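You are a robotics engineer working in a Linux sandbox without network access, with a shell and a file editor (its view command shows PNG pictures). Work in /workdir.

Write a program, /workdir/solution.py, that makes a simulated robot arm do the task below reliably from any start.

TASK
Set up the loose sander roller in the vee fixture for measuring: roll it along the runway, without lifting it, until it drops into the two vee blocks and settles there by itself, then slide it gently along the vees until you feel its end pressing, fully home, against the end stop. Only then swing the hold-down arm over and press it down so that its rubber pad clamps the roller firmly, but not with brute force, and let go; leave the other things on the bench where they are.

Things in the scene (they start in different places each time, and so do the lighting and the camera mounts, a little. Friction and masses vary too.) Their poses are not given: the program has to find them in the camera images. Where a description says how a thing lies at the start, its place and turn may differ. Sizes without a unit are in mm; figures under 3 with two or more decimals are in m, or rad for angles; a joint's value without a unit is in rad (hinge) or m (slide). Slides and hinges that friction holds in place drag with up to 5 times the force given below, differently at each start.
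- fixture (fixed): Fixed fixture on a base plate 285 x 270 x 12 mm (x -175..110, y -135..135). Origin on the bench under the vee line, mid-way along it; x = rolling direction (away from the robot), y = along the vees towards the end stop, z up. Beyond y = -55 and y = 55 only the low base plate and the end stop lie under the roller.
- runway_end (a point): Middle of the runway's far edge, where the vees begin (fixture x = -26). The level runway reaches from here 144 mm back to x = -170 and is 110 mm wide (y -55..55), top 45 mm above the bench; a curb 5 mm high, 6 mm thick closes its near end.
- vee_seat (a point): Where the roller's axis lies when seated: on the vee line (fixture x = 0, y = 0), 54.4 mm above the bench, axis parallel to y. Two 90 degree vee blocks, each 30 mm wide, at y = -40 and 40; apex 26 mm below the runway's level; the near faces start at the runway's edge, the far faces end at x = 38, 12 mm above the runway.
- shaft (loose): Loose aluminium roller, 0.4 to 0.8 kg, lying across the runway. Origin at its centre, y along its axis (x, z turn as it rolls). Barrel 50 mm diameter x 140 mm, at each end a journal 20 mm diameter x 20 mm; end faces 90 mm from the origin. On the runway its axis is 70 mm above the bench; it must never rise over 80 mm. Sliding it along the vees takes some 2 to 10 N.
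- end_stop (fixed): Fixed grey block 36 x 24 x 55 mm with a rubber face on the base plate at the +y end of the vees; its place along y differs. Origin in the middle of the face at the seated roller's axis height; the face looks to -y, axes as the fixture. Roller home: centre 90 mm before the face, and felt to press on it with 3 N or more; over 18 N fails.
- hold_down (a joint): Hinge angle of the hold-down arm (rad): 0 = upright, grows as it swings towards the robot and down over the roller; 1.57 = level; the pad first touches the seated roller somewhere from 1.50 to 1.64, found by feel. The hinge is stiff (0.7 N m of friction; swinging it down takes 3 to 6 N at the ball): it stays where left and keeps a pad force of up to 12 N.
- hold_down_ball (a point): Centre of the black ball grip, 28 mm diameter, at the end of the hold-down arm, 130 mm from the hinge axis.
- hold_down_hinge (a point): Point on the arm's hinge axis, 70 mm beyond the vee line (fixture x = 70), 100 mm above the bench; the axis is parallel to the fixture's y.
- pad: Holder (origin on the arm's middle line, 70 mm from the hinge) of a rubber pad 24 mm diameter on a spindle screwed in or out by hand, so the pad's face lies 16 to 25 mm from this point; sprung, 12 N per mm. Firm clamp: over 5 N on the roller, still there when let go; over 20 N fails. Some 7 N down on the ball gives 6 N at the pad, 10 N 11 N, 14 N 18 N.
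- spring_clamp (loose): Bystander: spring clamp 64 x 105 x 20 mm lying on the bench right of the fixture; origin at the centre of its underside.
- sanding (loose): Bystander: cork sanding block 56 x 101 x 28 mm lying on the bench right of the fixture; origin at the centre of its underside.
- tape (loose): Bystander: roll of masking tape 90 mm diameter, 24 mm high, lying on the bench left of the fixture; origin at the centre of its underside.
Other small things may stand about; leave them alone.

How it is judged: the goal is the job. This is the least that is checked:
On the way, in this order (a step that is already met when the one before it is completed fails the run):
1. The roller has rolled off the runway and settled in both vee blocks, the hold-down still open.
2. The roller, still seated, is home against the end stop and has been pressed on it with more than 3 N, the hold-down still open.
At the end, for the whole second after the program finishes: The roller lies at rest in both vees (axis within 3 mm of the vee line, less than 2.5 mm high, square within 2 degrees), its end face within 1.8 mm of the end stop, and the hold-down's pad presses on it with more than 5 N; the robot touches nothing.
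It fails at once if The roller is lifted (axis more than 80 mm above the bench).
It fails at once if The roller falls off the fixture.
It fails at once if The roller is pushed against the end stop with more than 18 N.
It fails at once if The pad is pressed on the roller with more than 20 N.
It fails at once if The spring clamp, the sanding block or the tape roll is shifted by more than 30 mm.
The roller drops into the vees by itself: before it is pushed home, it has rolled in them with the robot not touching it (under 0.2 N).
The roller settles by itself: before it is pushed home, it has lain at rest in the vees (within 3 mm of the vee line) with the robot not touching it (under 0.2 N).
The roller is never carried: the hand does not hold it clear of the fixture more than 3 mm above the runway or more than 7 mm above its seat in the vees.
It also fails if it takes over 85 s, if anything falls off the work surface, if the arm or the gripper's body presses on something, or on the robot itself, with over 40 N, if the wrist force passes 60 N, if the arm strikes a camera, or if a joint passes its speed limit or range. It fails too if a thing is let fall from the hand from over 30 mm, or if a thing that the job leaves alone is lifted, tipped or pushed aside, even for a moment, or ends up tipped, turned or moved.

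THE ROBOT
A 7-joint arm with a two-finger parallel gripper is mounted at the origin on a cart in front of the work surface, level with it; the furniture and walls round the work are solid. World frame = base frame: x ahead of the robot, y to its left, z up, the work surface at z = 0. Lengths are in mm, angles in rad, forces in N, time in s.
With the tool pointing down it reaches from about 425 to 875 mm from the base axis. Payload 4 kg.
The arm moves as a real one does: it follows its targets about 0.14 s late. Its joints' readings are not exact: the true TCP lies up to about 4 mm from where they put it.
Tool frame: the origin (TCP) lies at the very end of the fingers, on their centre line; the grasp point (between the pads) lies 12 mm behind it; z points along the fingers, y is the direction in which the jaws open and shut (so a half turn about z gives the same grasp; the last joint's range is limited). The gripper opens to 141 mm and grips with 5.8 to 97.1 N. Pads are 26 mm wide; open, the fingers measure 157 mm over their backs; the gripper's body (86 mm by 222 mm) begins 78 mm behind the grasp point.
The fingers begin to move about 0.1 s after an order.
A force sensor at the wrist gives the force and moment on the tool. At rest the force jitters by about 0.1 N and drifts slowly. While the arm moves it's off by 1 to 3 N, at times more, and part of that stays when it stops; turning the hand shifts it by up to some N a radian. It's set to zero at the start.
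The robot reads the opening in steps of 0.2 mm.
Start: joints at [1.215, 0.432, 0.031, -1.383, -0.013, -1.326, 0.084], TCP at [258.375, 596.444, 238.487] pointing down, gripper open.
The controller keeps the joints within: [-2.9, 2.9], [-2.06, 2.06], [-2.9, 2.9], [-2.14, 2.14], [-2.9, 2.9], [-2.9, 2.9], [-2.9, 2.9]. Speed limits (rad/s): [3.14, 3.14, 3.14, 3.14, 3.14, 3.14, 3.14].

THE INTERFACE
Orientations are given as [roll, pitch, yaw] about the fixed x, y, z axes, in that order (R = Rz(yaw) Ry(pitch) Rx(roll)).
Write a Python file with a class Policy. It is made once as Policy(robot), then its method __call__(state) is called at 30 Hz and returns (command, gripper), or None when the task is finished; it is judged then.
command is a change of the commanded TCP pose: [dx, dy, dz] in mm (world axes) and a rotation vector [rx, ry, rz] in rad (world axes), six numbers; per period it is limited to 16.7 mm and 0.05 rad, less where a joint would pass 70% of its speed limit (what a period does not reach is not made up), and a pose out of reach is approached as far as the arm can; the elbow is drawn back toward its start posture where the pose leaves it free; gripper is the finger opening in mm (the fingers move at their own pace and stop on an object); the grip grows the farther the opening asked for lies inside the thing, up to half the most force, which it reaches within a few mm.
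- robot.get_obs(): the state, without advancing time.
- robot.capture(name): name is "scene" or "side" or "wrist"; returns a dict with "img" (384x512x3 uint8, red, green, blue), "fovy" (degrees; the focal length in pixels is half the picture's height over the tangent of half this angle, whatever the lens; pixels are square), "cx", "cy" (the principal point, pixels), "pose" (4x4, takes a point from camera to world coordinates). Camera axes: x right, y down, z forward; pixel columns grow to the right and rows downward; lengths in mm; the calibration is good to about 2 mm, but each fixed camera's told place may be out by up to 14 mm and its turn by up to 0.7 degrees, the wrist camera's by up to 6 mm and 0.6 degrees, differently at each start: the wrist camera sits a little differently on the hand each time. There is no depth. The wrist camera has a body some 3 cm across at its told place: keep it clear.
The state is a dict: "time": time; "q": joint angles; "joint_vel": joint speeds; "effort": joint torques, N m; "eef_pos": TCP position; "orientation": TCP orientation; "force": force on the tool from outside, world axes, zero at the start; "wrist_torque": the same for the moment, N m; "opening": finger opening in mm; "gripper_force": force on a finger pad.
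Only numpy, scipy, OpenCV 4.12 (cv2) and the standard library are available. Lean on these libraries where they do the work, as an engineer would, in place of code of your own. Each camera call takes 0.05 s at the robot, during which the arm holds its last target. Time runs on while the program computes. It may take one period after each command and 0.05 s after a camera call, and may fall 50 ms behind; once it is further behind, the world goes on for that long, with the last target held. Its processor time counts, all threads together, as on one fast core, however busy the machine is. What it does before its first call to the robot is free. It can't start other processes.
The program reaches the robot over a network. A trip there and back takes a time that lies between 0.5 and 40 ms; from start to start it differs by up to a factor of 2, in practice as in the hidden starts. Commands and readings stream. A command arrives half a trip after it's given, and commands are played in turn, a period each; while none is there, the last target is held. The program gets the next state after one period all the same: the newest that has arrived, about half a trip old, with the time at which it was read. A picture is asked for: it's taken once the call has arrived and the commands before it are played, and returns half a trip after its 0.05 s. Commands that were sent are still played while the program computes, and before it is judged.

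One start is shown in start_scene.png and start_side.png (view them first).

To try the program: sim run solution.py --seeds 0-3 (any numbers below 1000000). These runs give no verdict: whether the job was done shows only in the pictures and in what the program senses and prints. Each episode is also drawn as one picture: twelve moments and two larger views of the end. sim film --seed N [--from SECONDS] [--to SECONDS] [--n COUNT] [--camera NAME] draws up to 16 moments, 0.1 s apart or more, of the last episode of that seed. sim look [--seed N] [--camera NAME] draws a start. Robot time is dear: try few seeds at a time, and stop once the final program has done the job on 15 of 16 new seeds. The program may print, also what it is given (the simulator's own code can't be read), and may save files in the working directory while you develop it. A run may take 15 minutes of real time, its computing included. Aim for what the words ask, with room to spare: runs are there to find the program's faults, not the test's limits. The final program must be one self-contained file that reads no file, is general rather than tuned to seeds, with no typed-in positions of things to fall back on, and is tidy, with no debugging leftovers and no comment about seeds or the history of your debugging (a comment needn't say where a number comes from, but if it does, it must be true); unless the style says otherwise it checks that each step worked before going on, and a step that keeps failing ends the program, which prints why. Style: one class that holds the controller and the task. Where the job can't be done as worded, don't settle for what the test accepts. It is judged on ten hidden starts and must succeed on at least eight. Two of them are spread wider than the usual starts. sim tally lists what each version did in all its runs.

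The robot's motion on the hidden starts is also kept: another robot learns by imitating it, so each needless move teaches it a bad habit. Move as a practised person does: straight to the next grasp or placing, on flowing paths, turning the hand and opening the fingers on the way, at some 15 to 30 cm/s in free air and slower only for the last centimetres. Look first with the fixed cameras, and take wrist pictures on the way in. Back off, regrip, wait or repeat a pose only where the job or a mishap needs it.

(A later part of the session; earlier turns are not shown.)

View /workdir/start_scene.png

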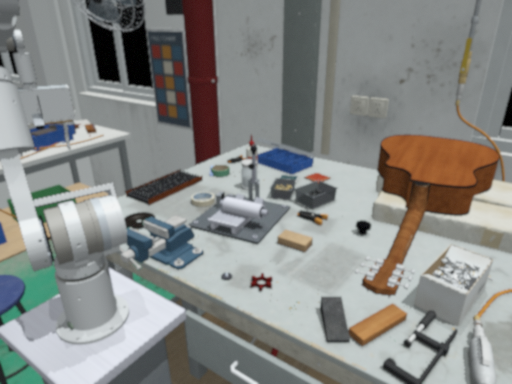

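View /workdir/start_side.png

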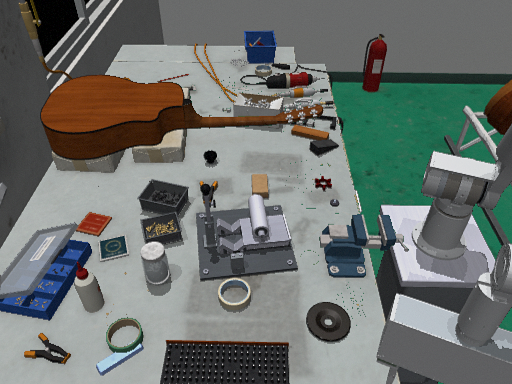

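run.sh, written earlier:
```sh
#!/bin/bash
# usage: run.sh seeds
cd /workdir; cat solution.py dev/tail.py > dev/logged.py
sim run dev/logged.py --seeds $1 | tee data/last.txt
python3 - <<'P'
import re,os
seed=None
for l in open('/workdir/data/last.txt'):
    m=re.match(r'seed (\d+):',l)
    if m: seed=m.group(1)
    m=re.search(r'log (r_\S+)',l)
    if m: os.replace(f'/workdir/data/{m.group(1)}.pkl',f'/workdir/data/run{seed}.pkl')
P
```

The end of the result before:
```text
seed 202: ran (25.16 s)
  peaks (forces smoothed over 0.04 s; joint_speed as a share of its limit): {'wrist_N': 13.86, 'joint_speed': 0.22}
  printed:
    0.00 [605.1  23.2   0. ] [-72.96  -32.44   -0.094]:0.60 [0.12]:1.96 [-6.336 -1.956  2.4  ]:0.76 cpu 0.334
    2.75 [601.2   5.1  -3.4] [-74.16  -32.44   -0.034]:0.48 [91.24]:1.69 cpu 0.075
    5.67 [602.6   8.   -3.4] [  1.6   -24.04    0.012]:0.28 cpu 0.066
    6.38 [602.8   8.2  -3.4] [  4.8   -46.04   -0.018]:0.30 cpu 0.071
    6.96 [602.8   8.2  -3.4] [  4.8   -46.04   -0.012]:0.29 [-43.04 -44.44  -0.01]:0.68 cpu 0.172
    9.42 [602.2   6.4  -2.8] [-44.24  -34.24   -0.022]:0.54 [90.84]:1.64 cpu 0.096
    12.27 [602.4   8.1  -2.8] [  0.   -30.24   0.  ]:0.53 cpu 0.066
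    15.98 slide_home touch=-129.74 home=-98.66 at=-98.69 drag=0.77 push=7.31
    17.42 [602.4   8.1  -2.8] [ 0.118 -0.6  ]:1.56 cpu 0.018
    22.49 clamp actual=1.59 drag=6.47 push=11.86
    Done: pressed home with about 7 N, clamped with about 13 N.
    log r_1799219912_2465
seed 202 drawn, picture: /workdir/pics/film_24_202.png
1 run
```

```bash
cd /workdir; awk 'length>112' solution.py; python3 -m pyflakes solution.py 2>/dev/null; sim run solution.py --seeds 7310-7317 | tee data/final1.txt
```

```text
seed 7310: ran (18.56 s)
  peaks (forces smoothed over 0.04 s; joint_speed as a share of its limit): {'wrist_N': 14.51, 'joint_speed': 0.19}
  printed:
    Done: pressed home with about 7 N, clamped with about 11 N.
seed 7311: ran (18.88 s)
  peaks (forces smoothed over 0.04 s; joint_speed as a share of its limit): {'wrist_N': 14.4, 'joint_speed': 0.17}
  printed:
    Done: pressed home with about 8 N, clamped with about 12 N.
seed 7312: ran (18.05 s)
  peaks (forces smoothed over 0.04 s; joint_speed as a share of its limit): {'wrist_N': 15.34, 'joint_speed': 0.19}
  printed:
    Done: pressed home with about 8 N, clamped with about 11 N.
seed 7313: ran (19.81 s)
  peaks (forces smoothed over 0.04 s; joint_speed as a share of its limit): {'wrist_N': 14.79, 'joint_speed': 0.19}
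  printed:
    Done: pressed home with about 8 N, clamped with about 12 N.
seed 7314: ran (17.86 s)
  peaks (forces smoothed over 0.04 s; joint_speed as a share of its limit): {'wrist_N': 14.59, 'joint_speed': 0.18}
  printed:
    Done: pressed home with about 8 N, clamped with about 11 N.
seed 7315: ran (18.89 s)
  peaks (forces smoothed over 0.04 s; joint_speed as a share of its limit): {'wrist_N': 14.3, 'joint_speed': 0.18}
  printed:
    Done: pressed home with about 7 N, clamped with about 11 N.
seed 7316: ran (19.29 s)
  peaks (forces smoothed over 0.04 s; joint_speed as a share of its limit): {'wrist_N': 14.39, 'joint_speed': 0.18}
  printed:
    Done: pressed home with about 7 N, clamped with about 13 N.
seed 7317: ran (18.53 s)
  peaks (forces smoothed over 0.04 s; joint_speed as a share of its limit): {'wrist_N': 15.0, 'joint_speed': 0.19}
  printed:
    Done: pressed home with about 8 N, clamped with about 12 N.
seed 7310 drawn, picture: /workdir/pics/film_32_7310.png
seed 7311 drawn, picture: /workdir/pics/film_32_7311.png
seed 7312 drawn, picture: /workdir/pics/film_32_7312.png
seed 7313 drawn, picture: /workdir/pics/film_32_7313.png
seed 7314 drawn, picture: /workdir/pics/film_32_7314.png
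seed 7315 drawn, picture: /workdir/pics/film_32_7315.png
seed 7316 drawn, picture: /workdir/pics/film_32_7316.png
seed 7317 drawn, picture: /workdir/pics/film_32_7317.png
8 run
```

```bash
cd /workdir; cat > dev/ends.py <<'E'
import sys,cv2,numpy as np
t=[]
for f in sys.argv[1:]:
    im=cv2.imread(f);w=im[675:1000,:600];s=cv2.resize(im[800:1060,780:1080],(375,325),interpolation=cv2.INTER_CUBIC);t.append(np.hstack([w,s]))
cv2.imwrite('pics/c.png',np.vstack([np.hstack(t[i:i+2]) for i in range(0,len(t),2)]))
E
python3 dev/ends.py pics/film_32_731*.png
```

View /workdir/pics/c.png

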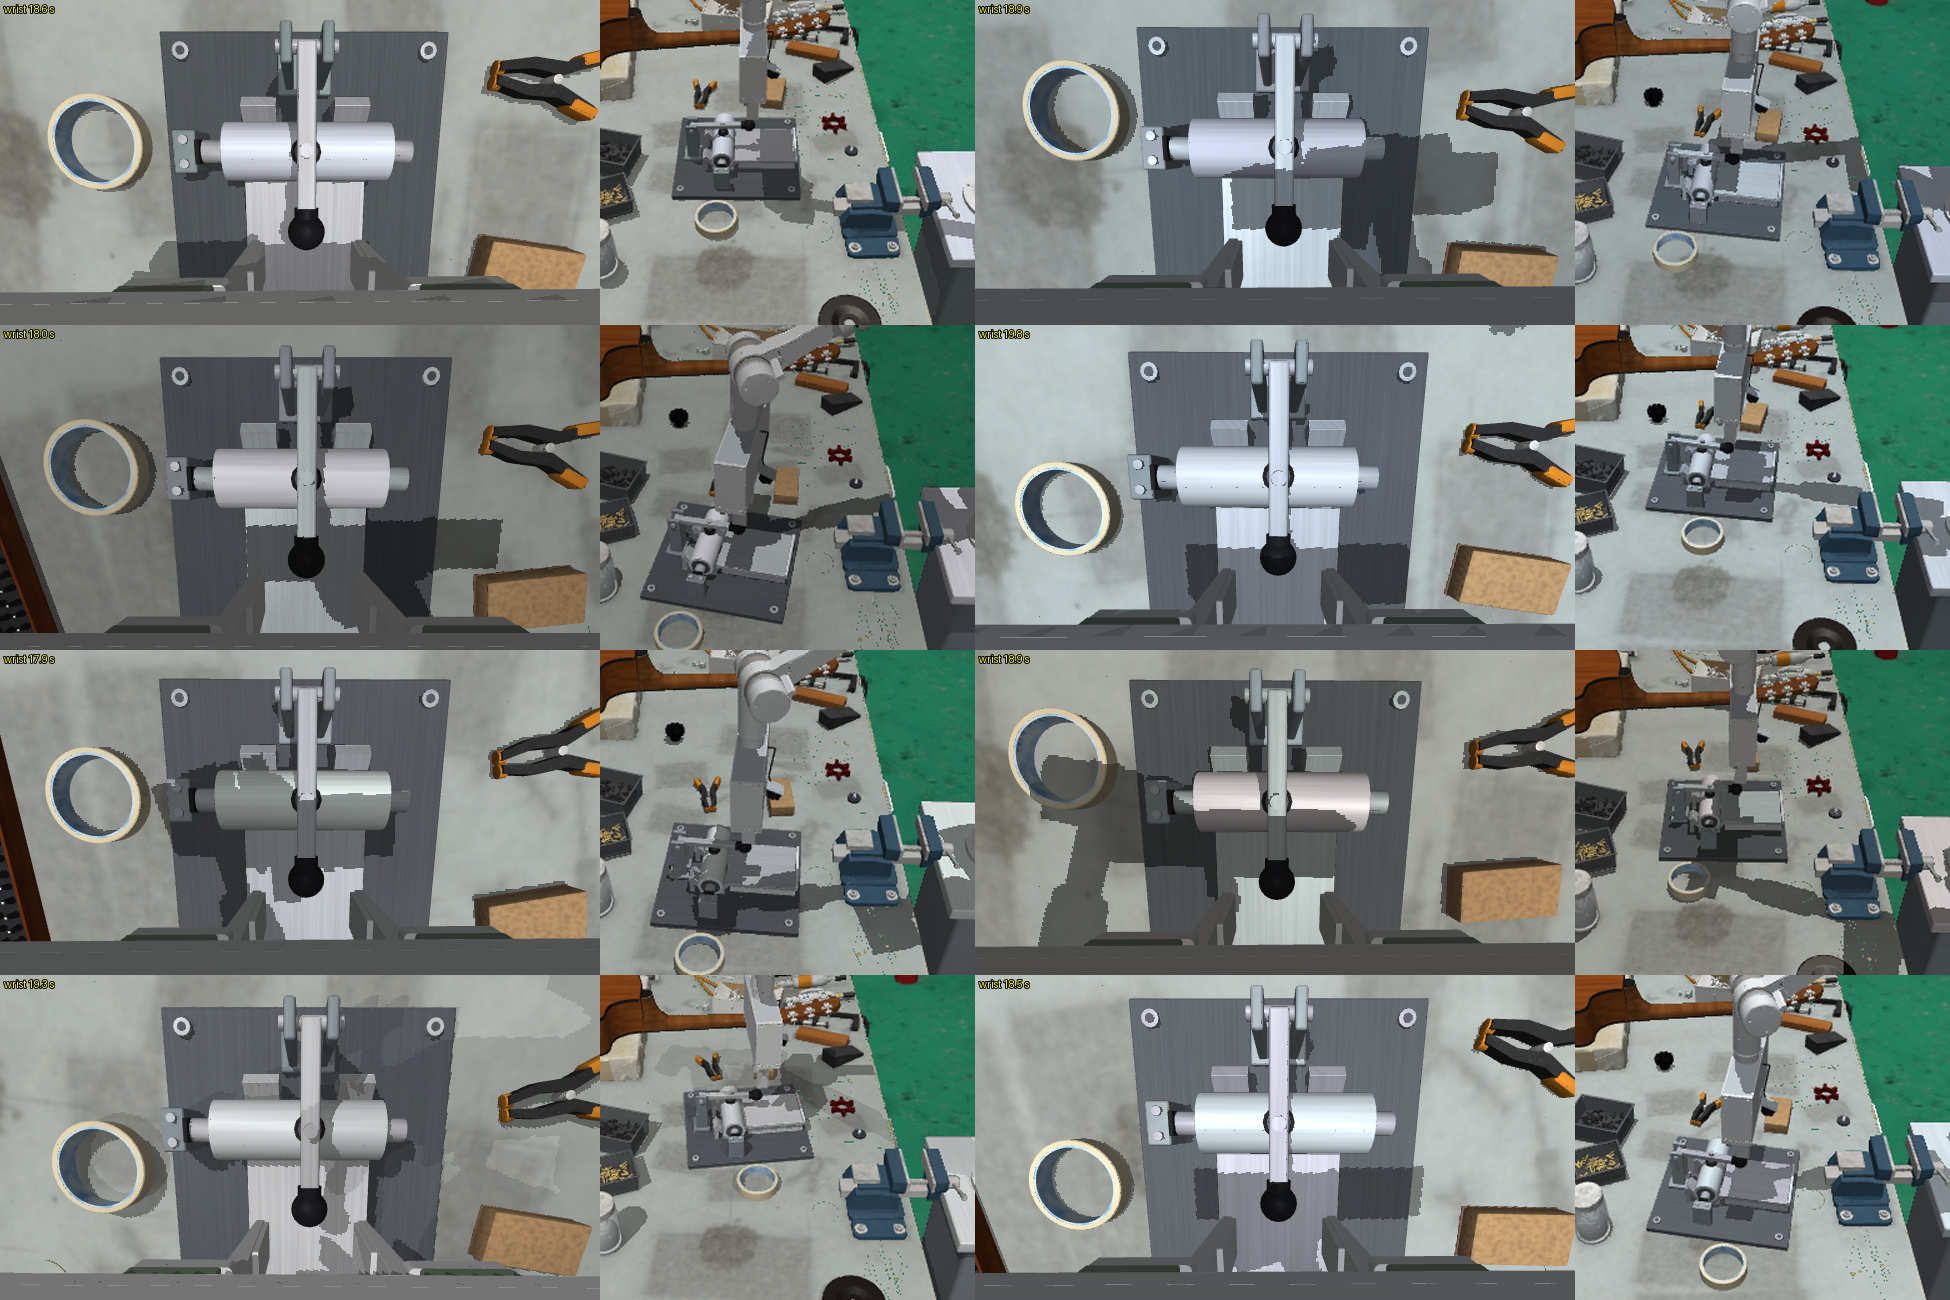

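```bash
cd /workdir; sim run solution.py --seeds 48820-48827 | tee data/final2.txt | grep -v drawn; python3 dev/ends.py pics/film_*_4882?.png
```

View /workdir/pics/c.png

```text
seed 48820: ran (19.04 s, 0.07 s of it while the program computed)
  peaks (forces smoothed over 0.04 s; joint_speed as a share of its limit): {'wrist_N': 14.61, 'joint_speed': 0.18}
  printed:
    Done: pressed home with about 7 N, clamped with about 12 N.
seed 48821: ran (18.79 s)
  peaks (forces smoothed over 0.04 s; joint_speed as a share of its limit): {'wrist_N': 14.39, 'joint_speed': 0.18}
  printed:
    Done: pressed home with about 7 N, clamped with about 12 N.
seed 48822: ran (18.43 s, 0.06 s of it while the program computed)
  peaks (forces smoothed over 0.04 s; joint_speed as a share of its limit): {'wrist_N': 14.54, 'joint_speed': 0.18}
  printed:
    Done: pressed home with about 7 N, clamped with about 12 N.
seed 48823: ran (17.72 s, 0.07 s of it while the program computed)
  peaks (forces smoothed over 0.04 s; joint_speed as a share of its limit): {'wrist_N': 14.46, 'joint_speed': 0.19}
  printed:
    Done: pressed home with about 7 N, clamped with about 12 N.
seed 48824: ran (19.32 s)
  peaks (forces smoothed over 0.04 s; joint_speed as a share of its limit): {'wrist_N': 14.51, 'joint_speed': 0.18}
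  printed:
    Done: pressed home with about 7 N, clamped with about 12 N.
seed 48825: ran (19.33 s)
  peaks (forces smoothed over 0.04 s; joint_speed as a share of its limit): {'wrist_N': 14.38, 'joint_speed': 0.18}
  printed:
    Done: pressed home with about 7 N, clamped with about 12 N.
seed 48826: ran (16.72 s)
  peaks (forces smoothed over 0.04 s; joint_speed as a share of its limit): {'wrist_N': 8.09, 'joint_speed': 0.23}
  printed:
    Stopped: the fingers do not close on the hold-down's ball.
seed 48827: ran (18.28 s)
  peaks (forces smoothed over 0.04 s; joint_speed as a share of its limit): {'wrist_N': 14.88, 'joint_speed': 0.19}
  printed:
    Done: pressed home with about 7 N, clamped with about 13 N.
8 run
```

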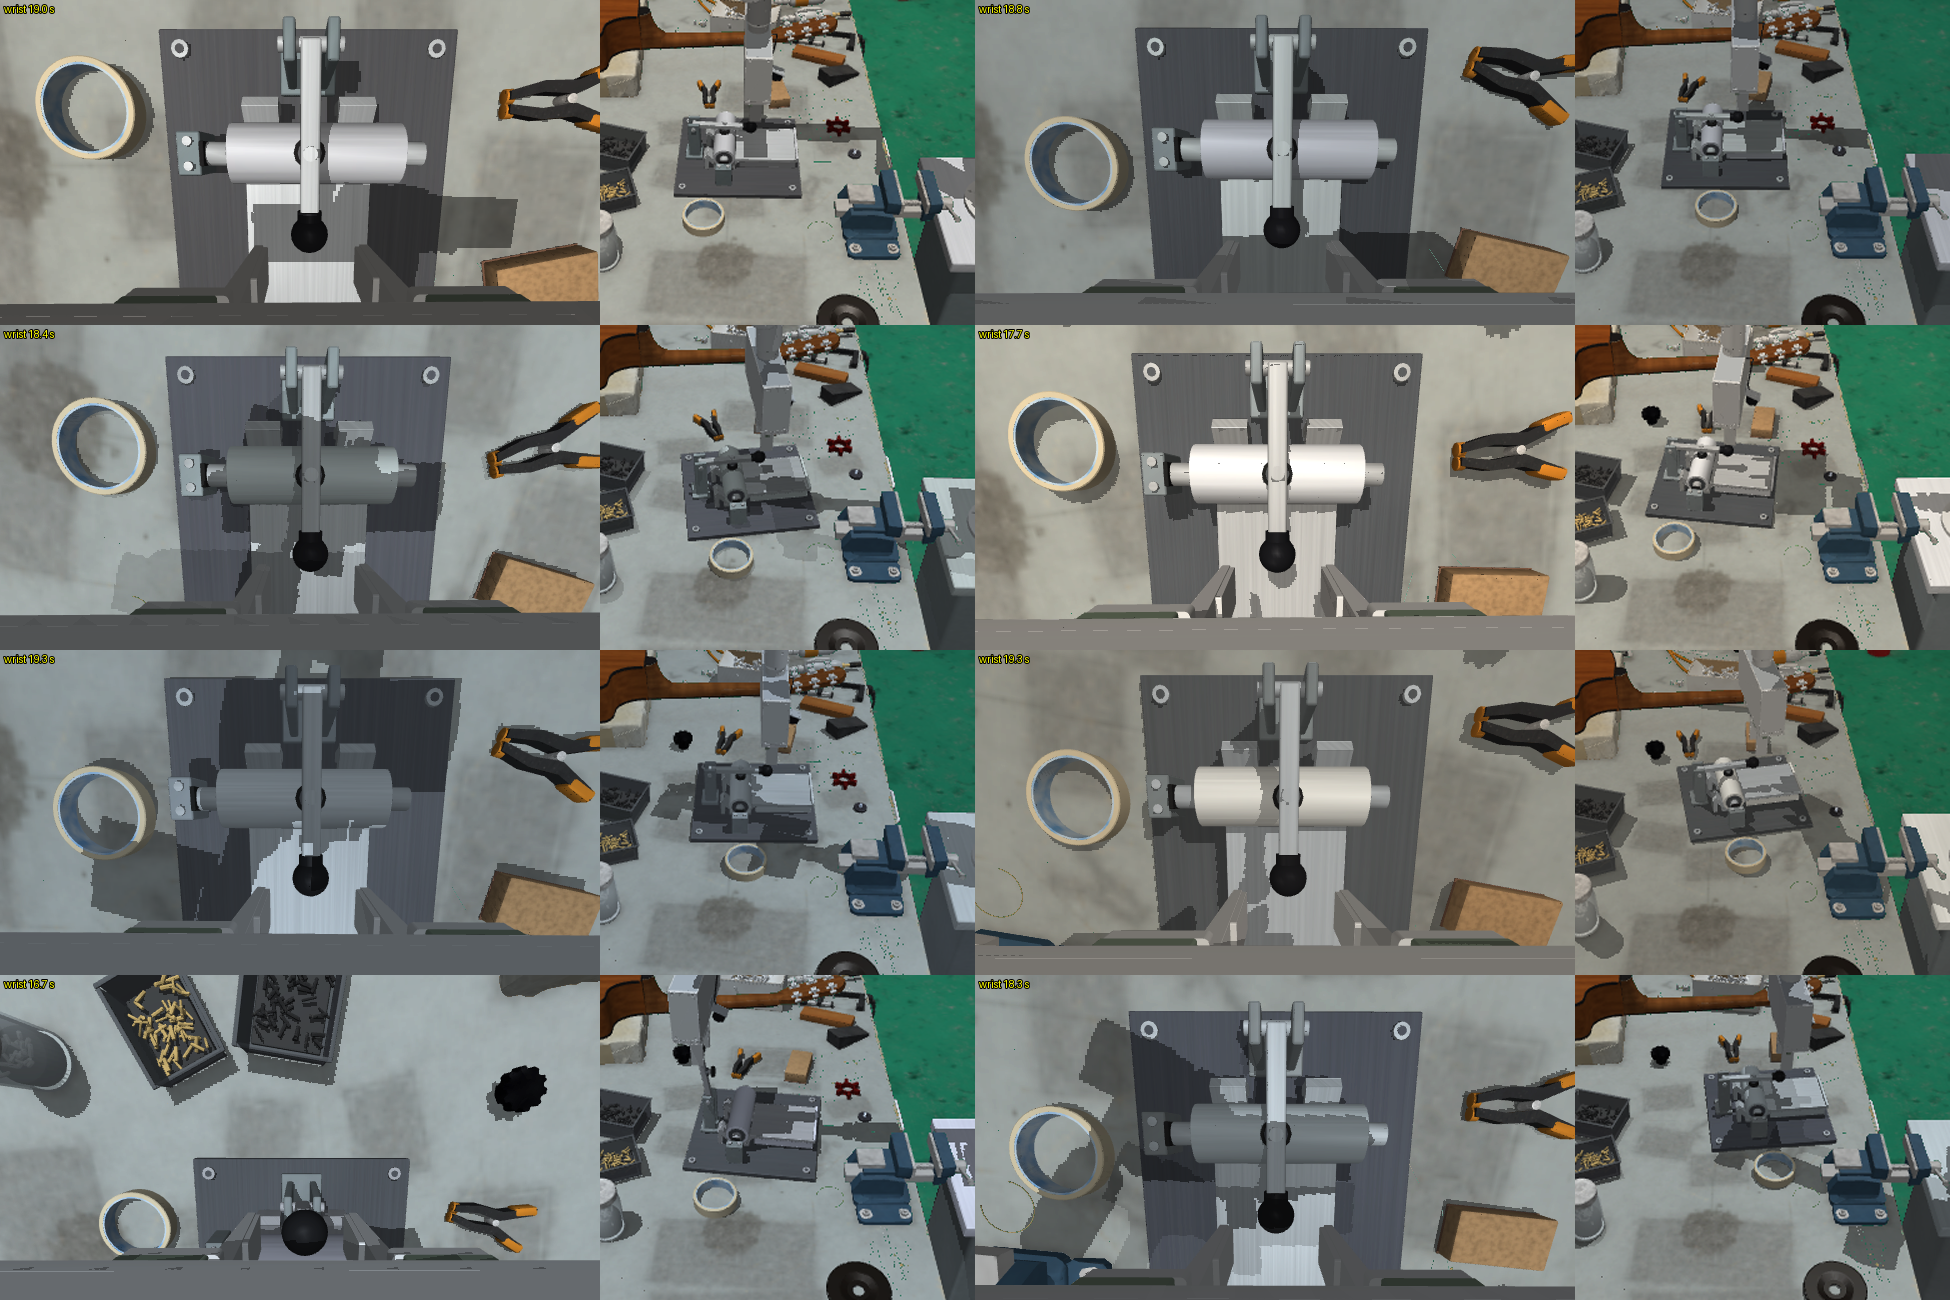

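```bash
cd /workdir && cat solution.py && cat dev/run.sh dev/tail.py dev/replay.py
```

```bash
cd /workdir && ls . data pics dev && sim tally
```

```text
"""Roll the sander roller into the vees, slide it home by feel and clamp it.

Lengths are in mm, angles in rad, forces in N.  A hand pose is the TCP's world position followed by
the hand's yaw, its lean (top towards the robot) and the finger opening.
"""
from collections import deque
from types import SimpleNamespace

import cv2
import numpy as np
from scipy.ndimage import uniform_filter1d
from scipy.optimize import least_squares
from scipy.spatial.transform import Rotation

cv2.setNumThreads(1)

# The fixture and the roller, in the fixture's frame.
PLATE = np.array([[-175, -135, 12], [110, -135, 12], [110, 135, 12], [-175, 135, 12]], float)
BOLTS = np.array([[x, y, 18] for x in (-155, 92) for y in (-115, 115)], float)
RUNWAY_Z, RUNWAY_END = 45.0, -26.0
RADIUS, HALF_BARREL, HALF_LENGTH, JOURNAL_RADIUS, SEAT_Z = 25.0, 70.0, 90.0, 10.0, 54.4
STOP_TOP = [[-18, 4, 62], [18, 4, 62], [18, 24, 62], [-18, 24, 62], [-18, 4, 62]]    # y from its face
HINGE = np.array([70.0, 0.0, 100.0])
LEVER, PAD_LEVER, BALL_RADIUS = 130.0, 70.0, 14.0
PAD_FIRST, PAD_LAST = 1.50, 1.64    # hinge angles between which the pad first touches

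# The robot.
DT = 1 / 30
LAG = 0.18                          # seconds from a command to the reading that shows it
START = np.array([258.375, 596.444, 238.487])           # the controller's first TCP target
HALF_WIDTH, THICKNESS, GRASP_DEPTH = 13.0, 8.0, 12.0    # of a finger
FAST, ACCEL = 280.0, 700.0

# The job.
OPEN, ROLL_OPENING, BALL_OPENING, BALL_GRIP = 141.0, 100.0, 54.0, 25.5
SLIDE_LEAN = 0.2                    # keeps the gripper's body off the upright hold-down
STOP_LEAST, STOP_PRESS, STOP_MOST = 3.0, 7.0, 18.0
CLAMP_PRESS = 5.7                   # on the ball, beyond the drag of swinging it: some 11 N at the pad

CURVE = np.linspace(0.06, 0.94, 8)  # where each curve of an outline is sampled
WORLD = np.eye(4)


# ---- geometry ----

def frame(shift, turn=(0, 0, 0)):
    T = np.eye(4)
    T[:3, :3], T[:3, 3] = Rotation.from_rotvec(turn).as_matrix(), shift
    return T


def apply(T, points):
    return points @ T[:3, :3].T + T[:3, 3]


def yaw_of(T):
    return np.arctan2(T[1, 0], T[0, 0])


def levelled(T, pivot):
    """The frame T turned about a point until its z axis is upright."""
    return frame(pivot, np.cross(T[:3, 2], (0, 0, 1))) @ frame(-pivot) @ T


def attitude(pose):
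    return Rotation.from_euler("xyz", [np.pi, -pose[4], pose[3]])


def lean_limit(position):
    """The most the hand can lean towards the robot at a TCP position before the elbow folds up."""
    return (np.hypot(*position[:2]) - 445) / 365 + max(position[2] - 60, 0) / 700


def on_arm(angle):
    """Centre of the hold-down's ball at a hinge angle."""
    return HINGE + LEVER * np.stack([-np.sin(angle), 0 * angle, np.cos(angle)], axis=-1)


def trajectory(start, legs, start_speed, end_speed):
    """One pose a period along legs of (pose, speed limit, size of the rounded corner at that pose)."""
    poses, speeds, blends = (np.array(column, float) for column in zip(*legs))
    nodes = np.c_[np.vstack([start, poses]), np.r_[speeds[0], speeds]]
    lengths = np.linalg.norm(np.diff(nodes[:, :3], axis=0), axis=1) + 1e-6
    share = np.full(len(legs), 0.49)
    share[[0, -1]] = 0.95
    u = np.linspace(0, 1, 24)[:, None]
    parts = [nodes[:1]]
    for i, corner in enumerate(nodes[1:-1]):
        enter = corner + (nodes[i] - corner) * min(blends[i] / lengths[i], share[i])
        leave = corner + (nodes[i + 2] - corner) * min(blends[i] / lengths[i + 1], share[i + 1])
        enter[-1], leave[-1] = speeds[i], speeds[i + 1]
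        parts.append((1 - u) ** 2 * enter + 2 * u * (1 - u) * corner + u ** 2 * leave)
    nodes = np.vstack(parts + [nodes[-1:]])
    along = np.r_[0, np.cumsum(np.linalg.norm(np.diff(nodes[:, :3], axis=0), axis=1) + 1e-6)]
    s = np.linspace(0, along[-1], int(along[-1]) + 3)
    path = np.column_stack([np.interp(s, along, column) for column in nodes.T])

    # The squared speed is capped by the legs, by the bends and by speeding up and braking.
    bend = np.linalg.norm(np.gradient(np.gradient(path[:, :3], s, axis=0), s, axis=0), axis=1)
    v2 = np.minimum(path[:, -1] ** 2, ACCEL / (np.abs(uniform_filter1d(bend, 5)) + 1e-9))
    v2[0], v2[-1] = start_speed ** 2, end_speed ** 2
    ramp = 2 * ACCEL * s
    rising = np.minimum.accumulate(v2 - ramp) + ramp
    falling = np.minimum.accumulate((v2 + ramp)[::-1])[::-1] - ramp
    v = np.sqrt(np.maximum(np.minimum(rising, falling), 1e-6))
    t = np.r_[0, np.cumsum(2 * np.diff(s) / (v[1:] + v[:-1]))]
    ticks = np.linspace(0, t[-1], max(round(t[-1] / DT), 1) + 1)[1:]
    return np.column_stack([np.interp(ticks, t, column) for column in path.T[:-1]])


# ---- vision: a view holds a picture (img), its intrinsics (K) and the camera's pose ----

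def project(view, points, T=WORLD):
    """Pixels of points given in the frame T."""
    h = apply(view.K @ (np.linalg.inv(view.pose) @ T)[:3], points)
    return h[..., :2] / h[..., 2:]


def sample(view, uv):
    flat = uv.reshape(len(uv), -1, 2).astype(np.float32)
    values = cv2.remap(view.img, flat, None, cv2.INTER_LINEAR, borderValue=(5, 5, 5))
    return values.reshape(*uv.shape[:-1], 3)


def plan_view(view, centre, half, step, T=WORLD):
    """Grey picture of a level square, as seen from straight above."""
    ticks = np.arange(-half, half + step / 2, step)
    x, y = np.meshgrid(ticks, ticks)
    return sample(view, project(view, centre + np.dstack([x, y, 0 * x]), T)).mean(axis=2)


def slopes(img, faint):
    """Gradient directions; those weaker than faint count for less."""
    g = np.dstack(np.gradient(cv2.GaussianBlur(img, (0, 0), 0.8)))
    return g / (np.linalg.norm(g, axis=2, keepdims=True) + faint)


def search(score, centre, span, step, rounds=3):
    """Coarse-to-fine grid search for the highest score; returns the parameters and their score."""
    best, span, step = (np.array(v, float, ndmin=1) for v in (centre, span, step))
    for _ in range(rounds):
        axes = [c + d * np.arange(-round(s / d), round(s / d) + 1) for c, s, d in zip(best, span, step)]
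        grid = np.stack(np.meshgrid(*axes), axis=-1).reshape(-1, len(axes))
        scores = score(grid)
        best, span, step = grid[scores.argmax()], step, step / 2.5
    return best, scores.max()


def edge_score(view, outlines):
    """How strongly the picture changes across each outline; the axes are outline, curve, point, xyz."""
    uv = project(view, outlines).astype(np.float32)
    normal = np.gradient(uv, axis=-2)[..., ::-1] * np.float32([1, -1])
    normal /= np.hypot(normal[..., :1], normal[..., 1:]) + 1e-6
    step = sample(view, uv + normal) - sample(view, uv - normal)
    return (np.einsum("...i,...i", step, step) ** 0.25).mean(axis=(1, 2))


def lines(corners):
    corners = np.asarray(corners, float)
    return corners[:-1, None] + CURVE[:, None] * np.diff(corners, axis=0)[:, None]


def finger_score(view, opening, shifts):
    """Edge score of the open fingers, for each shift in the tool's frame."""
    face = opening / 2
    pad = lines([[-12, face, -20], [-12, face, 0], [12, face, 0]])
    back = lines([[HALF_WIDTH, face + y, z] for y, z in ((4, 0), (THICKNESS, 0), (11, -45))])
    finger = np.r_[pad, back]
    return edge_score(view, np.r_[finger, finger * [1, -1, 1]] + shifts[:, None, None])


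def stop_score(view, faces):
    """Edge score of the end stop's top, for each place of its face along y."""
    return edge_score(view, lines(STOP_TOP) + faces[:, :, None, None] * [0, 1, 0])


def roller_score(view, poses):
    """Edge score of the sides and end arcs of the barrel and the journals, for each (x, y, yaw)."""
    x, y, yaw = poses.T
    centre = np.c_[x, y, np.minimum(SEAT_Z + np.abs(x), RUNWAY_Z + RADIUS)]
    across, along = np.c_[np.cos(yaw), np.sin(yaw), 0 * x], np.c_[-np.sin(yaw), np.cos(yaw), 0 * x]
    eye = view.pose[:3, 3] - centre
    ahead, above = (eye * across).sum(axis=1), eye[:, 2]
    curves = []
    for r, start, end in ((RADIUS, 0, HALF_BARREL), (JOURNAL_RADIUS, HALF_BARREL + 2, HALF_LENGTH)):
        for side in (1, -1):
            run = side * (start + CURVE * (end - start))
            curves += [np.broadcast_arrays(r, *c) for c in ((run, -1), (run, 1), (side * end, 2 * CURVE - 1))]
    r, run, around = np.array(curves, float).transpose(1, 0, 2)
    in_sight = np.arccos(r / np.hypot(ahead, above).mean())
    angle = np.float32(np.arctan2(ahead, above)[:, None, None] + around * in_sight)
    local = np.stack([r * np.sin(angle), run + 0 * angle, r * np.cos(angle)], axis=-1)
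    axes = np.stack([across, along, np.cross(across, along)], axis=1)
    return edge_score(view, (local.reshape(len(x), -1, 3) @ axes + centre[:, None]).reshape(local.shape))


def ball_score(view, centres):
    """How much the picture looks like a black ball at each centre."""
    uv = project(view, centres)
    size = view.K[0, 0] * BALL_RADIUS / apply(np.linalg.inv(view.pose), centres)[:, 2]
    t = np.linspace(0, 2 * np.pi, 24, endpoint=False)
    rim = np.c_[np.cos(t), np.sin(t)]
    core, inner, outer = (sample(view, uv[:, None] + r[:, None, None] * rim).mean(axis=(1, 2))
                          for r in (size / 2, size - 1, size + 1))
    return 1.5 * outer - inner - core + 0.5 * view.img[::8, ::8].mean()


def plate_candidates(view):
    """Fixture frames at which the bench before the robot shows a dark plate of its size, best first."""
    centre, half, step, margin = np.array([650.0, 0.0, PLATE[0, 2]]), 480.0, 6.0, 35
    bench, middle, found = slopes(plan_view(view, centre, half, step), 0.15), PLATE.mean(axis=0), []
    for yaw in np.linspace(-0.66, 0.66, 23):
        pattern = np.ones((2 * margin + 1,) * 2, np.float32)
        corners = apply(frame((0, 0, 0), (0, 0, yaw)), PLATE - middle)[:, :2] / step + margin
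        cv2.fillConvexPoly(pattern, np.int32(corners * 16), 0, shift=4)
        _, score, _, at = cv2.minMaxLoc(cv2.matchTemplate(bench, slopes(pattern, 0.15), cv2.TM_CCORR))
        place = centre[:2] - half + (np.array(at) + margin) * step
        found.append((score, frame((*place, 0), (0, 0, yaw)) @ frame((-middle[0], 0, 0))))
    return [T for _, T in sorted(found, key=lambda f: -f[0])]


def fit_bolts(view, guess, reach, least, doubt=(12, 12, 12, 0.008, 0.008, 0.04)):
    """The fixture frame that puts at least so many bolt heads where they are seen, or None.

    The heads, bright rings on the plate, are sought within reach of where the guess puts them.
    Doubt is the guess's likely error, as a shift and a rotation vector.
    """
    pixel = np.linalg.norm(view.pose[:3, 3] - guess[:3, 3]) / view.K[0, 0]
    r = np.hypot(*np.mgrid[-11:12, -11:12])
    ring = slopes(cv2.GaussianBlur(np.float32((r < 8) & (r > 3.7)), (0, 0), 0.7 * pixel), 0.03)
    found = []
    for bolt in BOLTS:
        patch = slopes(plan_view(view, bolt, reach + 11, 1, guess), 0.03)
        match = cv2.matchTemplate(patch, ring, cv2.TM_CCORR_NORMED)
        _, score, _, at = cv2.minMaxLoc(cv2.resize(match, None, fx=5, fy=5, interpolation=cv2.INTER_CUBIC))
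        if score > 0.7:
            found.append((score, bolt, project(view, bolt + [*((np.array(at) - 2) / 5 - reach), 0], guess)))
    found.sort(key=lambda f: -f[0])

    def fixture(u):
        return guess @ frame(*np.split(u * doubt, 2))

    def misfit(u, model, seen):
        return np.r_[(project(view, model, fixture(u)) - seen).ravel() / 0.3, u]

    for count in range(len(found), least - 1, -1):
        _, model, seen = map(np.array, zip(*found[:count]))
        fit = least_squares(misfit, np.zeros(6), args=(model, seen), method="lm", xtol=1e-3)
        if np.abs(fit.fun).max() < 4:
            return fixture(fit.x)
    return None


class Policy:
    """The task is a generator of hand poses; each call turns the next one into a command."""

    def __init__(self, robot):
        self.robot = robot
        self.state = None
        self.pose = None                 # as last commanded
        self.velocity = np.zeros(3)
        self.forces = deque(maxlen=10)
        self.mount = np.eye(4)           # correction of the wrist camera's told pose
        self.fixture = None              # the fixture's frame in the world
        self.side = None                 # the side camera's view, posed in the fixture's frame
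        self.roller = None               # x, y and yaw in the fixture's frame
        self.stop_y = None
        self.hinge_angle = None
        self.steps = self.task()

    def __call__(self, state):
        self.state = state
        self.forces.append(np.array(state["force"]))
        if self.pose is None:
            self.pose = np.r_[START, state["orientation"][2], 0, OPEN]
        try:
            pose = next(self.steps, None)
        except RuntimeError as reason:
            print(f"Stopped: {reason}.")
            return None
        if pose is None:
            return None
        shift = pose[:3] - self.pose[:3]
        turn = (attitude(pose) * attitude(self.pose).inv()).as_rotvec()
        self.pose, self.velocity = pose, shift / DT
        return np.r_[shift, turn], pose[5]

    # ---- sensing ----

    def tcp(self):
        """Measured TCP position in the fixture's frame."""
        return apply(np.linalg.inv(self.fixture), np.array(self.state["eef_pos"]))

    def target(self):
        """Commanded TCP position in the fixture's frame."""
        return apply(np.linalg.inv(self.fixture), self.pose[:3])

    def force(self, periods=2):
        """Mean force on the tool over the last periods, along the fixture's axes."""
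        return np.mean(list(self.forces)[-periods:], axis=0) @ self.fixture[:3, :3]

    def look(self, camera, within=WORLD):
        """A view posed in the given frame, in log brightness so that edges are alike in light and shade."""
        shot = self.robot.capture(camera)
        f = shot["img"].shape[0] / 2 / np.tan(np.radians(shot["fovy"]) / 2)
        pose = shot["pose"] @ self.mount if camera == "wrist" else shot["pose"]
        return SimpleNamespace(
            img=cv2.log(cv2.GaussianBlur(shot["img"].astype(np.float32), (0, 0), 0.6) + 20),
            K=np.array([[f, 0, shot["cx"]], [0, f, shot["cy"]], [0, 0, 1]]),
            pose=np.linalg.inv(within) @ pose)

    def survey(self):
        """Find the fixture, and in it the roller and the hold-down, with the side camera."""
        for _ in range(3):
            view = self.look("side")
            fits = (fit_bolts(view, guess, 16, least=2) for guess in plate_candidates(view)[:5])
            seen = next((T for T in fits if T is not None), None)
            if seen is not None:
                break
        else:
            raise RuntimeError("the side camera does not show the fixture")
        self.fixture = frame((*seen[:2, 3], 0), (0, 0, yaw_of(seen)))
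        view.pose = np.linalg.inv(seen) @ view.pose
        self.side = view
        self.find_roller((-92, -25, 0), (48, 42, 0.12))
        (self.hinge_angle,), _ = search(lambda g: ball_score(view, on_arm(g[:, 0])), 0, 0.5, 0.01)
< truncated lines 327-351 >
... g), self.roller + (0, 3, 0),
                                (12, 9, 0.12), (2, 3, 0.03), rounds=2)
        (self.stop_y,), _ = search(lambda g: stop_score(view, g) + stop_score(self.side, g), 98, 25, 1)
        return True

    def seated(self):
        """Correct the fixture's place from close up, and tell whether the roller lies square in both vees."""
        view = self.look("wrist")
        seen = fit_bolts(view, self.fixture, 12, least=1, doubt=(5, 5, 0.5, 0.0005, 0.0005, 0.002))
        if seen is not None:
            self.fixture = seen
        view.pose = np.linalg.inv(self.fixture) @ view.pose
        roller, score = search(lambda g: roller_score(view, g),
                               (0, self.roller[1] + 6, 0), (6, 18, 0.06), (2, 2, 0.03), rounds=2)
        if score < 0.42 or abs(roller[0]) > 4 or abs(roller[2]) > 0.025:
            return False
        self.roller = roller
        return True

    def find_ball(self):
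        """The ball's centre by the wrist camera, or by the side camera if that one does not show it."""
        view = self.look("wrist", self.fixture)
        (angle, y), score = search(lambda g: ball_score(view, on_arm(g[:, 0]) + g[:, 1:] * (0, 1, 0)),
                                   (self.hinge_angle, 0), (0.15, 9), (0.01, 1.5))
        if score < 0.6:
            return on_arm(self.hinge_angle)
        self.hinge_angle = angle
        return on_arm(angle) + (0, y, 0)

    # ---- moving ----

    def hand(self, point, opening, lean=0.0, turn=0.0):
        """Hand pose at a point of the fixture, jaws along the vees, leaning as asked if reach allows."""
        position = apply(self.fixture, np.array(point, float))
        return np.r_[position, yaw_of(self.fixture) + turn, min(lean, lean_limit(position)), opening]

    def glide(self, *legs, end_speed=0.0, until=lambda: False):
        """Move along legs (see trajectory) without stopping, carrying on from the present motion."""
        speed = np.linalg.norm(self.velocity)
        if speed > 20:
            ahead = min(0.2 * speed, 0.4 * np.linalg.norm(legs[0][0][:3] - self.pose[:3]))
            legs = ((self.pose + np.r_[self.velocity / speed * ahead, 0, 0, 0], speed, ahead), *legs)
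        for pose in trajectory(self.pose, legs, speed, end_speed):
            yield pose
            if until():
                return

    def hold(self, seconds, opening=None):
        for _ in range(round(seconds / DT)):
            yield self.pose if opening is None else np.r_[self.pose[:5], opening]

    # ---- the task ----

    def task(self):
        self.survey()
        self.calibrate_wrist()
        yield from self.approach()
        yield from self.roll()
        on_stop = yield from self.slide_home()
        unloaded = yield from self.take_ball()
        on_pad = yield from self.clamp(unloaded)
        yield from self.let_go()
        print(f"Done: pressed home with about {on_stop:.0f} N, clamped with about {on_pad:.0f} N.")

    def approach(self):
        """Fly in over the runway, easing off for a sharp picture of the fixture on the way down."""
        x, y, _ = self.roller
        over = self.hand((-95, 35, 235), OPEN, turn=0.1)
        yield from self.glide((0.25 * self.pose + 0.75 * over, FAST, 60),
                              (over, 180, 80),
                              (self.hand((x - 50, y, 110), ROLL_OPENING, turn=0.07), 160, 0),
                              end_speed=150, until=lambda: self.target()[2] < 215)
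        if not self.refine():
            yield from self.hover()

    def hover(self):
        """Stop over the runway and measure from there."""
        for height in (230, 280):
            yield from self.glide((self.hand((-100, 0, height), OPEN), 150, 0))
            yield from self.hold(0.3)
            if self.refine():
                return
        raise RuntimeError("the wrist camera does not show the fixture")

    def stroke(self, end):
        """Set the roller going, and move on round its free end to the given y.

        The fingers grip too well to slip on the barrel, so a level push would skid it.  They brush
        forward and upward instead, as its near side moves when it rolls.  First they turn it to head
        slightly towards the end stop: its heavy, overhanging side then lands first, whereas a blow
        on the light side can slew it out of the vees.
        """
        x, y, yaw = self.roller
        wanted = np.clip(0.025 - 0.002 * y, 0.05, 0.1)
        short_of_stop = (self.stop_y - HALF_LENGTH - y - 8) / 125    # it drifts some 125 mm per rad
        heading = min(max(yaw, wanted), np.clip(short_of_stop, 0.03, 0.11))
        skew, gap = abs(heading - yaw), RADIUS + HALF_WIDTH + 7
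        start, rise = -gap - (ROLL_OPENING / 2 + THICKNESS) * skew, 1 - gap + 80 * skew
        lean = self.hand((x + start, y, RUNWAY_Z), ROLL_OPENING)[4]

        def behind(run, height):
            run += 22 * lean
            point = (x + run * np.cos(heading), y + run * np.sin(heading), RUNWAY_Z + height)
            return self.hand(point, ROLL_OPENING, lean, heading)

        yield from self.glide((behind(start - 2, 67), 240, 30),
                              (behind(start, 9), 140, 4),
                              (behind(rise, 8), 75, 5),
                              (behind(rise + 52, 65), 138, 22),
                              (self.hand((-30, end, 105), 0, SLIDE_LEAN), 180, 30),
                              (self.hand((-8, end, 55), 0, SLIDE_LEAN), 120, 0), end_speed=80,
                              until=lambda: self.target()[1] < end + 5 and self.target()[2] < 78)

    def roll(self):
        """Roll the roller into the vees and see it lie there; another stroke if it stops short."""
        for _ in range(4):
            end = self.roller[1] - HALF_LENGTH - THICKNESS - 16
            yield from self.stroke(end)
            if self.seated():
                return
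            yield from self.glide((self.hand((-16, end, 70), 0, SLIDE_LEAN), 100, 0))
            for _ in range(2):
                yield from self.hold(0.5)
                if self.seated():
                    return
            self.side.img = self.look("side").img
            self.find_roller((-64, self.roller[1], 0), (72, 18, 0.12))
            if abs(self.roller[0]) < 3 and abs(self.roller[2]) < 0.025:
                return
            if self.roller[0] > RUNWAY_END + 4:
                raise RuntimeError("the roller has left the runway but does not lie in both vees")
            yield from self.glide((self.hand((-50, end, 140), 0), 150, 0), end_speed=120)
            yield from self.hover()
        raise RuntimeError("the roller keeps stopping short of the vees")

    def slide_home(self):
        """Push the roller's end with the shut fingers until it presses on the stop; returns how hard."""
        x, z, reach = self.roller[0], SEAT_Z - JOURNAL_RADIUS, HALF_LENGTH + THICKNESS + 1.5
        touch, home = self.roller[1] - reach, self.stop_y - HALF_LENGTH - reach
        pace = np.clip(2 * (home - touch), 10, 25)
        yield from self.glide((self.hand((x, touch - 18, z), 0, SLIDE_LEAN), 120, 12),
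                              (self.hand((x, touch - 2, z), 0, SLIDE_LEAN), pace, 0), end_speed=pace)
        unloaded = self.force(5)
        y, reached, drags, drag = self.target()[1], touch + 2, [], 8.0
        for _ in range(round(12 / DT)):
            at, (_, push, lift) = self.tcp()[1], unloaded - self.force()
            if reached + 0.1 < at < home - 2:
                reached = at
                drags.append(push)
                drag = np.median(drags)
            # With a high drag, aim midway between just pressing and a whole push that is too hard.
            short = min(drag + STOP_PRESS, (drag + STOP_LEAST + STOP_MOST) / 2) - push
            if short < 0.7 and (at > home - 8 or push > STOP_MOST - 2):
                break
            y += DT * (pace if at < home - 11 and short > 2 else np.clip(2 * short, 3, 8))
            z = max(z - 3 * DT * max(lift - 0.7, 0), SEAT_Z - 15)    # give way rather than prise the end up
            yield self.hand((x, y, z), 0, SLIDE_LEAN)
        yield from self.hold(0.2)
        pressed = (unloaded - self.force(4))[1] - drag
        if pressed < STOP_LEAST or abs(self.tcp()[1] - home) > 8:
            yield from self.glide((self.hand(self.tcp() - (0, 15, 0), 0, SLIDE_LEAN), 80, 0))
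            raise RuntimeError("the roller is not felt to press on the end stop")
        return pressed

    def take_ball(self):
        """Back off the roller's end, rise to the ball and grip it; returns the force read without load."""
        (x, _, z), y = self.target(), self.tcp()[1] - 12
        depth = np.array([0, 0, GRASP_DEPTH])
        grasp = on_arm(self.hinge_angle) - depth
        yield from self.glide((self.hand((x, y, z), 0, SLIDE_LEAN), 80, 6),
                              (self.hand((-5, y, 125), 0, SLIDE_LEAN), 220, 45),
                              (self.hand(grasp - (60, 0, 0), BALL_OPENING, 0.1), 240, 40),
                              (self.hand(grasp, BALL_OPENING), 120, 0),
                              until=lambda: self.target()[0] > grasp[0] - 45)
        for _ in range(2):
            grasp = self.find_ball() - depth
            yield from self.glide((self.hand(grasp, BALL_OPENING), 110, 0))
            yield from self.hold(0.1)
            yield from self.hold(0.2, BALL_GRIP)
            unloaded = self.force(3)
            for _ in range(20):
                yield self.pose
                if self.state["gripper_force"] > 20 and abs(self.state["opening"] - 2 * BALL_RADIUS) < 2:
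                    return unloaded
            yield from self.hold(0.3, BALL_OPENING)
            yield from self.glide((self.hand(grasp + (-45, 0, 10), BALL_OPENING), 120, 0))
            yield from self.hold(0.3)
        raise RuntimeError("the fingers do not close on the hold-down's ball")

    def clamp(self, unloaded):
        """Swing the arm over, giving way across its arc, and press by feel; returns the pad's force."""
        angle, speed, accel, creep, slow_from = self.hinge_angle, 0.0, 350.0, 10.0, PAD_FIRST - 0.05
        held, offset = self.tcp() - on_arm(angle), self.target() - on_arm(angle)
        drags, drag = deque(maxlen=14), 0.0
        for _ in range(round(15 / DT)):
            arm = self.tcp() - held - HINGE
            actual = np.arctan2(-arm[0], arm[2])
            tangent = np.array([-np.cos(actual), 0, -np.sin(actual)])
            force = self.force() - unloaded
            push = -force @ tangent
            if np.linalg.norm(force) > 50 or actual > PAD_LAST + 0.1:
                break
            across = force + push * tangent
            offset += 1.5 * DT * (across - np.clip(across, -1.5, 1.5))
            if actual < slow_from or (actual < PAD_FIRST - 0.02 and push < drag + 2):
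                drags.append(push)
                drag = np.median(drags)
            room = LEVER * (slow_from - actual) - LAG * speed
            speed = min(np.clip(5 * room, creep, 130), speed + accel * DT)
            if actual >= slow_from:
                short = drag + CLAMP_PRESS - push
                if short < 0.7:
                    break
                speed = np.clip(1.8 * short, 2, creep)
            angle += speed * DT / LEVER
            yield self.hand(on_arm(angle) + offset, BALL_GRIP)
        yield from self.hold(0.2)
        on_pad = ((unloaded - self.force(4)) @ tangent - drag) * LEVER / PAD_LEVER
        if on_pad < 6 or actual < slow_from:
            yield from self.let_go()
            raise RuntimeError("the pad is not felt to bear on the roller")
        return on_pad

    def let_go(self):
        """Take the arm's spring out without pulling on the ball, open, and lift the hand clear."""
        here = self.tcp()
        yield from self.glide((self.hand(here - (0, 0, 2), BALL_GRIP), 80, 0))
        yield from self.hold(0.25, BALL_OPENING)
        yield from self.glide((self.hand(here + (-8, 0, 60), BALL_OPENING), 180, 0))
        yield from self.hold(0.2)
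#!/bin/bash
# usage: run.sh seeds
cd /workdir; cat solution.py dev/tail.py > dev/logged.py
sim run dev/logged.py --seeds $1 | tee data/last.txt
python3 - <<'P'
import re,os
seed=None
for l in open('/workdir/data/last.txt'):
    m=re.match(r'seed (\d+):',l)
    if m: seed=m.group(1)
    m=re.search(r'log (r_\S+)',l)
    if m: os.replace(f'/workdir/data/{m.group(1)}.pkl',f'/workdir/data/run{seed}.pkl')
P


# ---------------- development wrapper ----------------
import pickle as _pk, time as _tm, os as _os, sys as _sys
np.set_printoptions(precision=3, suppress=True, linewidth=200)
_Base = Policy
_search = search
_last = []
def search(*a, **k):
    r = _search(*a, **k); _last.append(r); return r
class _Tap:
    def __init__(s, r, o): s.r, s.o = r, o
    def get_obs(s): return s.r.get_obs()
    def capture(s, n):
        c = s.r.capture(n); s.o._pics.append(dict(c, name=n, st=s.o.state)); return c
class Policy(_Base):
    def __init__(s, robot):
        s._log, s._pics, s._notes, s._ph, s._loc = [], [], [], None, {}
        super().__init__(_Tap(robot, s))
    def __call__(s, st):
        t = _tm.process_time()
        out = super().__call__(st)
        cpu = _tm.process_time() - t
        if _last:
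            print('%.2f' % st['time'], s.fixture[:3, 3].round(1), ' '.join('%s:%.2f' % r for r in _last), 'cpu %.3f' % cpu); _last.clear()
        g = s.steps; names = []; gs = []
        while g is not None and getattr(g, 'gi_frame', None) is not None:
            names.append(g.gi_code.co_name); gs.append(g); g = g.gi_yieldfrom
        ph = names[1] if len(names) > 1 else None
        if ph != s._ph and s._ph in ('slide_home', 'clamp'):
            print('%.2f' % st['time'], s._ph, ' '.join('%s=%.2f' % (k, s._loc[k]) for k in ('touch', 'home', 'at', 'actual', 'drag', 'push') if k in s._loc))
        s._ph = ph
        if ph: s._loc = dict(gs[1].gi_frame.f_locals)
        s._log.append(dict(st, pose=s.pose, fix=s.fixture, ph='/'.join(names[1:]), cpu=cpu))
        if out is None:
            s.robot.capture('wrist'); s.robot.capture('side')
            tag = 'r_%d_%d' % (_tm.time(), _os.getpid())
            _pk.dump((s._log, s._pics, dict(stop=s.stop_y), s.mount), open('/workdir/data/%s.pkl' % tag, 'wb')); print('log', tag)
        return out
# vision only, on saved pictures
import sys,pickle,time;sys.path.insert(0,'.')
import numpy as np, solution as S
np.set_printoptions(precision=2,suppress=True,linewidth=200)
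for s in map(int,sys.argv[1:]):
    log,pics,notes,mount=pickle.load(open(f'data/run{s}.pkl','rb'))
    it=iter(pics[:3]+pics[-4:])
    class R:
        def capture(r,n): return next(it)
    p=S.Policy(R());p.state=log[0];p.survey();a=(p.fixture[:3,3],p.roller,round(p.hinge_angle,3));p.calibrate_wrist();p.state=pics[2]['st']
    ok=p.refine();print(s,*a,ok,p.fixture[:3,3],p.fixture[:3,3]-log[-1]['fix'][:3,3],p.roller,round(p.stop_y,1),p.seated(),p.roller,p.find_ball())
```

```text
.:
data
dev
pics
solution.py
start_scene.png
start_side.png

data:
final1.txt
final2.txt
last.txt
probe1.pkl
r_1799219912_2465.pkl
run0.pkl
run1.pkl
run100.pkl
run101.pkl
run102.pkl
run103.pkl
run104.pkl
run105.pkl
run2.pkl
run200.pkl
run201.pkl
run202.pkl
run203.pkl
run3.pkl
run4.pkl
run5.pkl
s0.pkl
s1.pkl
s2.pkl
s3.pkl

dev:
bolts.py
cal.py
cal2.py
crop.py
drop.py
drop2.py
dry.py
ends.py
ev.py
ev2.py
fing.py
kin.py
logged.py
miss.py
ov.py
ov2.py
pad.py
probe0.py
probe1.py
rect.py
replay.py
run.sh
shape.py
show.py
sum.py
tail.py
track.py
tv.py
v1.py
v2.py
vis.py

pics:
c.png
c_scene.png
c_side.png
d.png
film_13_2.png
film_13_3.png
film_13_4.png
film_13_5.png
film_19_100.png
film_19_101.png
film_19_102.png
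film_19_103.png
film_19_104.png
film_19_105.png
film_23_200.png
film_23_201.png
film_23_202.png
film_23_203.png
film_24_202.png
film_32_7310.png
film_32_7311.png
film_32_7312.png
film_32_7313.png
film_32_7314.png
film_32_7315.png
film_32_7316.png
film_32_7317.png
film_40_48820.png
film_40_48821.png
film_40_48822.png
film_40_48823.png
film_40_48824.png
film_40_48825.png
film_40_48826.png
film_40_48827.png
film_5_0.png
film_6_0.png
film_9_0.png
film_9_1.png
film_9_2.png
look_1.png
look_2.png
look_3.png
part_0_0.png
part_1_0.png
part_2_2.png
part_3_2.png
part_4_2.png
part_5_0.png
part_6_2.png
part_7_104.png
part_8_102.png
version 1, dev/probe0.py: 4 runs, on seeds 0-3; peak wrist force 0 N, highest fall 0 mm, largest shift of a thing to be left alone 0 mm
version 2, dev/probe1.py: 1 runs, on seeds 0; peak wrist force 7 N, highest fall 0 mm, largest shift of a thing to be left alone 0 mm
version 3, dev/logged.py: 1 runs, on seeds 0; peak wrist force 13 N, highest fall 4 mm, largest shift of a thing to be left alone 0 mm
version 4, dev/logged.py: 3 runs, on seeds 0-2; peak wrist force 22 N, highest fall 4 mm, largest shift of a thing to be left alone 0 mm
version 5, dev/logged.py: 4 runs, on seeds 2-5; peak wrist force 15 N, highest fall 4 mm, largest shift of a thing to be left alone 0 mm
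version 6, dev/logged.py: 6 runs, on seeds 100-105; peak wrist force 15 N, highest fall 4 mm, largest shift of a thing to be left alone 0 mm
version 7, dev/logged.py: 4 runs, on seeds 200-203; peak wrist force 15 N, highest fall 4 mm, largest shift of a thing to be left alone 0 mm
version 8, dev/miss.py: 1 runs, on seeds 202; peak wrist force 14 N, highest fall 3 mm, largest shift of a thing to be left alone 0 mm
version 9, solution.py as it stands: 16 runs, on seeds 7310-7317,48820-48827; peak wrist force 15 N, highest fall 4 mm, largest shift of a thing to be left alone 0 mm
```

```bash
cd /workdir && sed -n 322,356p solution.py && dev/run.sh 48826
```

```text
        self.fixture = frame((*seen[:2, 3], 0), (0, 0, yaw_of(seen)))
        view.pose = np.linalg.inv(seen) @ view.pose
        self.side = view
        self.find_roller((-92, -25, 0), (48, 42, 0.12))
        (self.hinge_angle,), _ = search(lambda g: ball_score(view, on_arm(g[:, 0])), 0, 0.5, 0.01)

    def find_roller(self, centre, span):
        self.roller, score = search(lambda g: roller_score(self.side, g), centre, span, (4, 6, 0.06))
        if score < 0.4:
            raise RuntimeError("the side camera does not show the roller on the fixture")

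    def calibrate_wrist(self):
        """Shift the wrist camera's told place so that the fingertips lie where it sees them."""
        turn = Rotation.from_euler("xyz", self.state["orientation"]).as_rotvec()
        view = self.look("wrist", frame(self.state["eef_pos"], turn))
        shift, score = search(lambda g: finger_score(view, self.state["opening"], g),
                              (0, 0, 0), (12, 10.5, 8), (1.5, 1.5, 4), rounds=4)
        if score > 0.5:
            self.mount = frame(-shift @ view.pose[:3, :3])

    def refine(self):
        """Measure the fixture, the roller and the end stop with the wrist camera; True if it worked."""
        view = self.look("wrist")
        seen = fit_bolts(view, self.fixture, 35, least=3)
        if seen is None:
            return False
        # The camera is calibrated at the fingertips, so what is left of its error is a tilt about them.
        self.fixture = levelled(seen, np.array(self.state["eef_pos"]))
        view.pose = np.linalg.inv(seen) @ view.pose
        self.roller, _ = search(lambda g: roller_score(view, g), self.roller + (0, 3, 0),
                                (12, 9, 0.12), (2, 3, 0.03), rounds=2)
        (self.stop_y,), _ = search(lambda g: stop_score(view, g) + stop_score(self.side, g), 98, 25, 1)
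        return True

    def seated(self):
seed 48826: ran (16.87 s)
  peaks (forces smoothed over 0.04 s; joint_speed as a share of its limit): {'wrist_N': 8.09, 'joint_speed': 0.23}
  printed:
    0.00 [ 600.1 -100.6    0. ] [-98.24  -23.8     0.038]:0.67 [-0.441]:1.96 [ 0.144 -3.9    6.016]:0.73 cpu 0.369
    3.12 [ 591.9 -113.9   -2.6] [-99.04  -19.6     0.056]:0.46 [86.6]:1.54 cpu 0.098
    5.83 [ 594.1 -111.    -2.6] [  0.  -14.8   0. ]:0.57 cpu 0.090
    8.57 slide_home touch=-114.30 home=-102.90 at=-103.50 drag=1.31 push=7.63
    10.04 [ 594.1 -111.    -2.6] [-0.327 10.68 ]:-0.01 cpu 0.024
    12.62 [ 594.1 -111.    -2.6] [ -0.383 -10.68 ]:0.20 cpu 0.021
    Stopped: the fingers do not close on the hold-down's ball.
    log r_1799220763_2859
seed 48826 drawn, picture: /workdir/pics/film_41_48826.png
1 run
```

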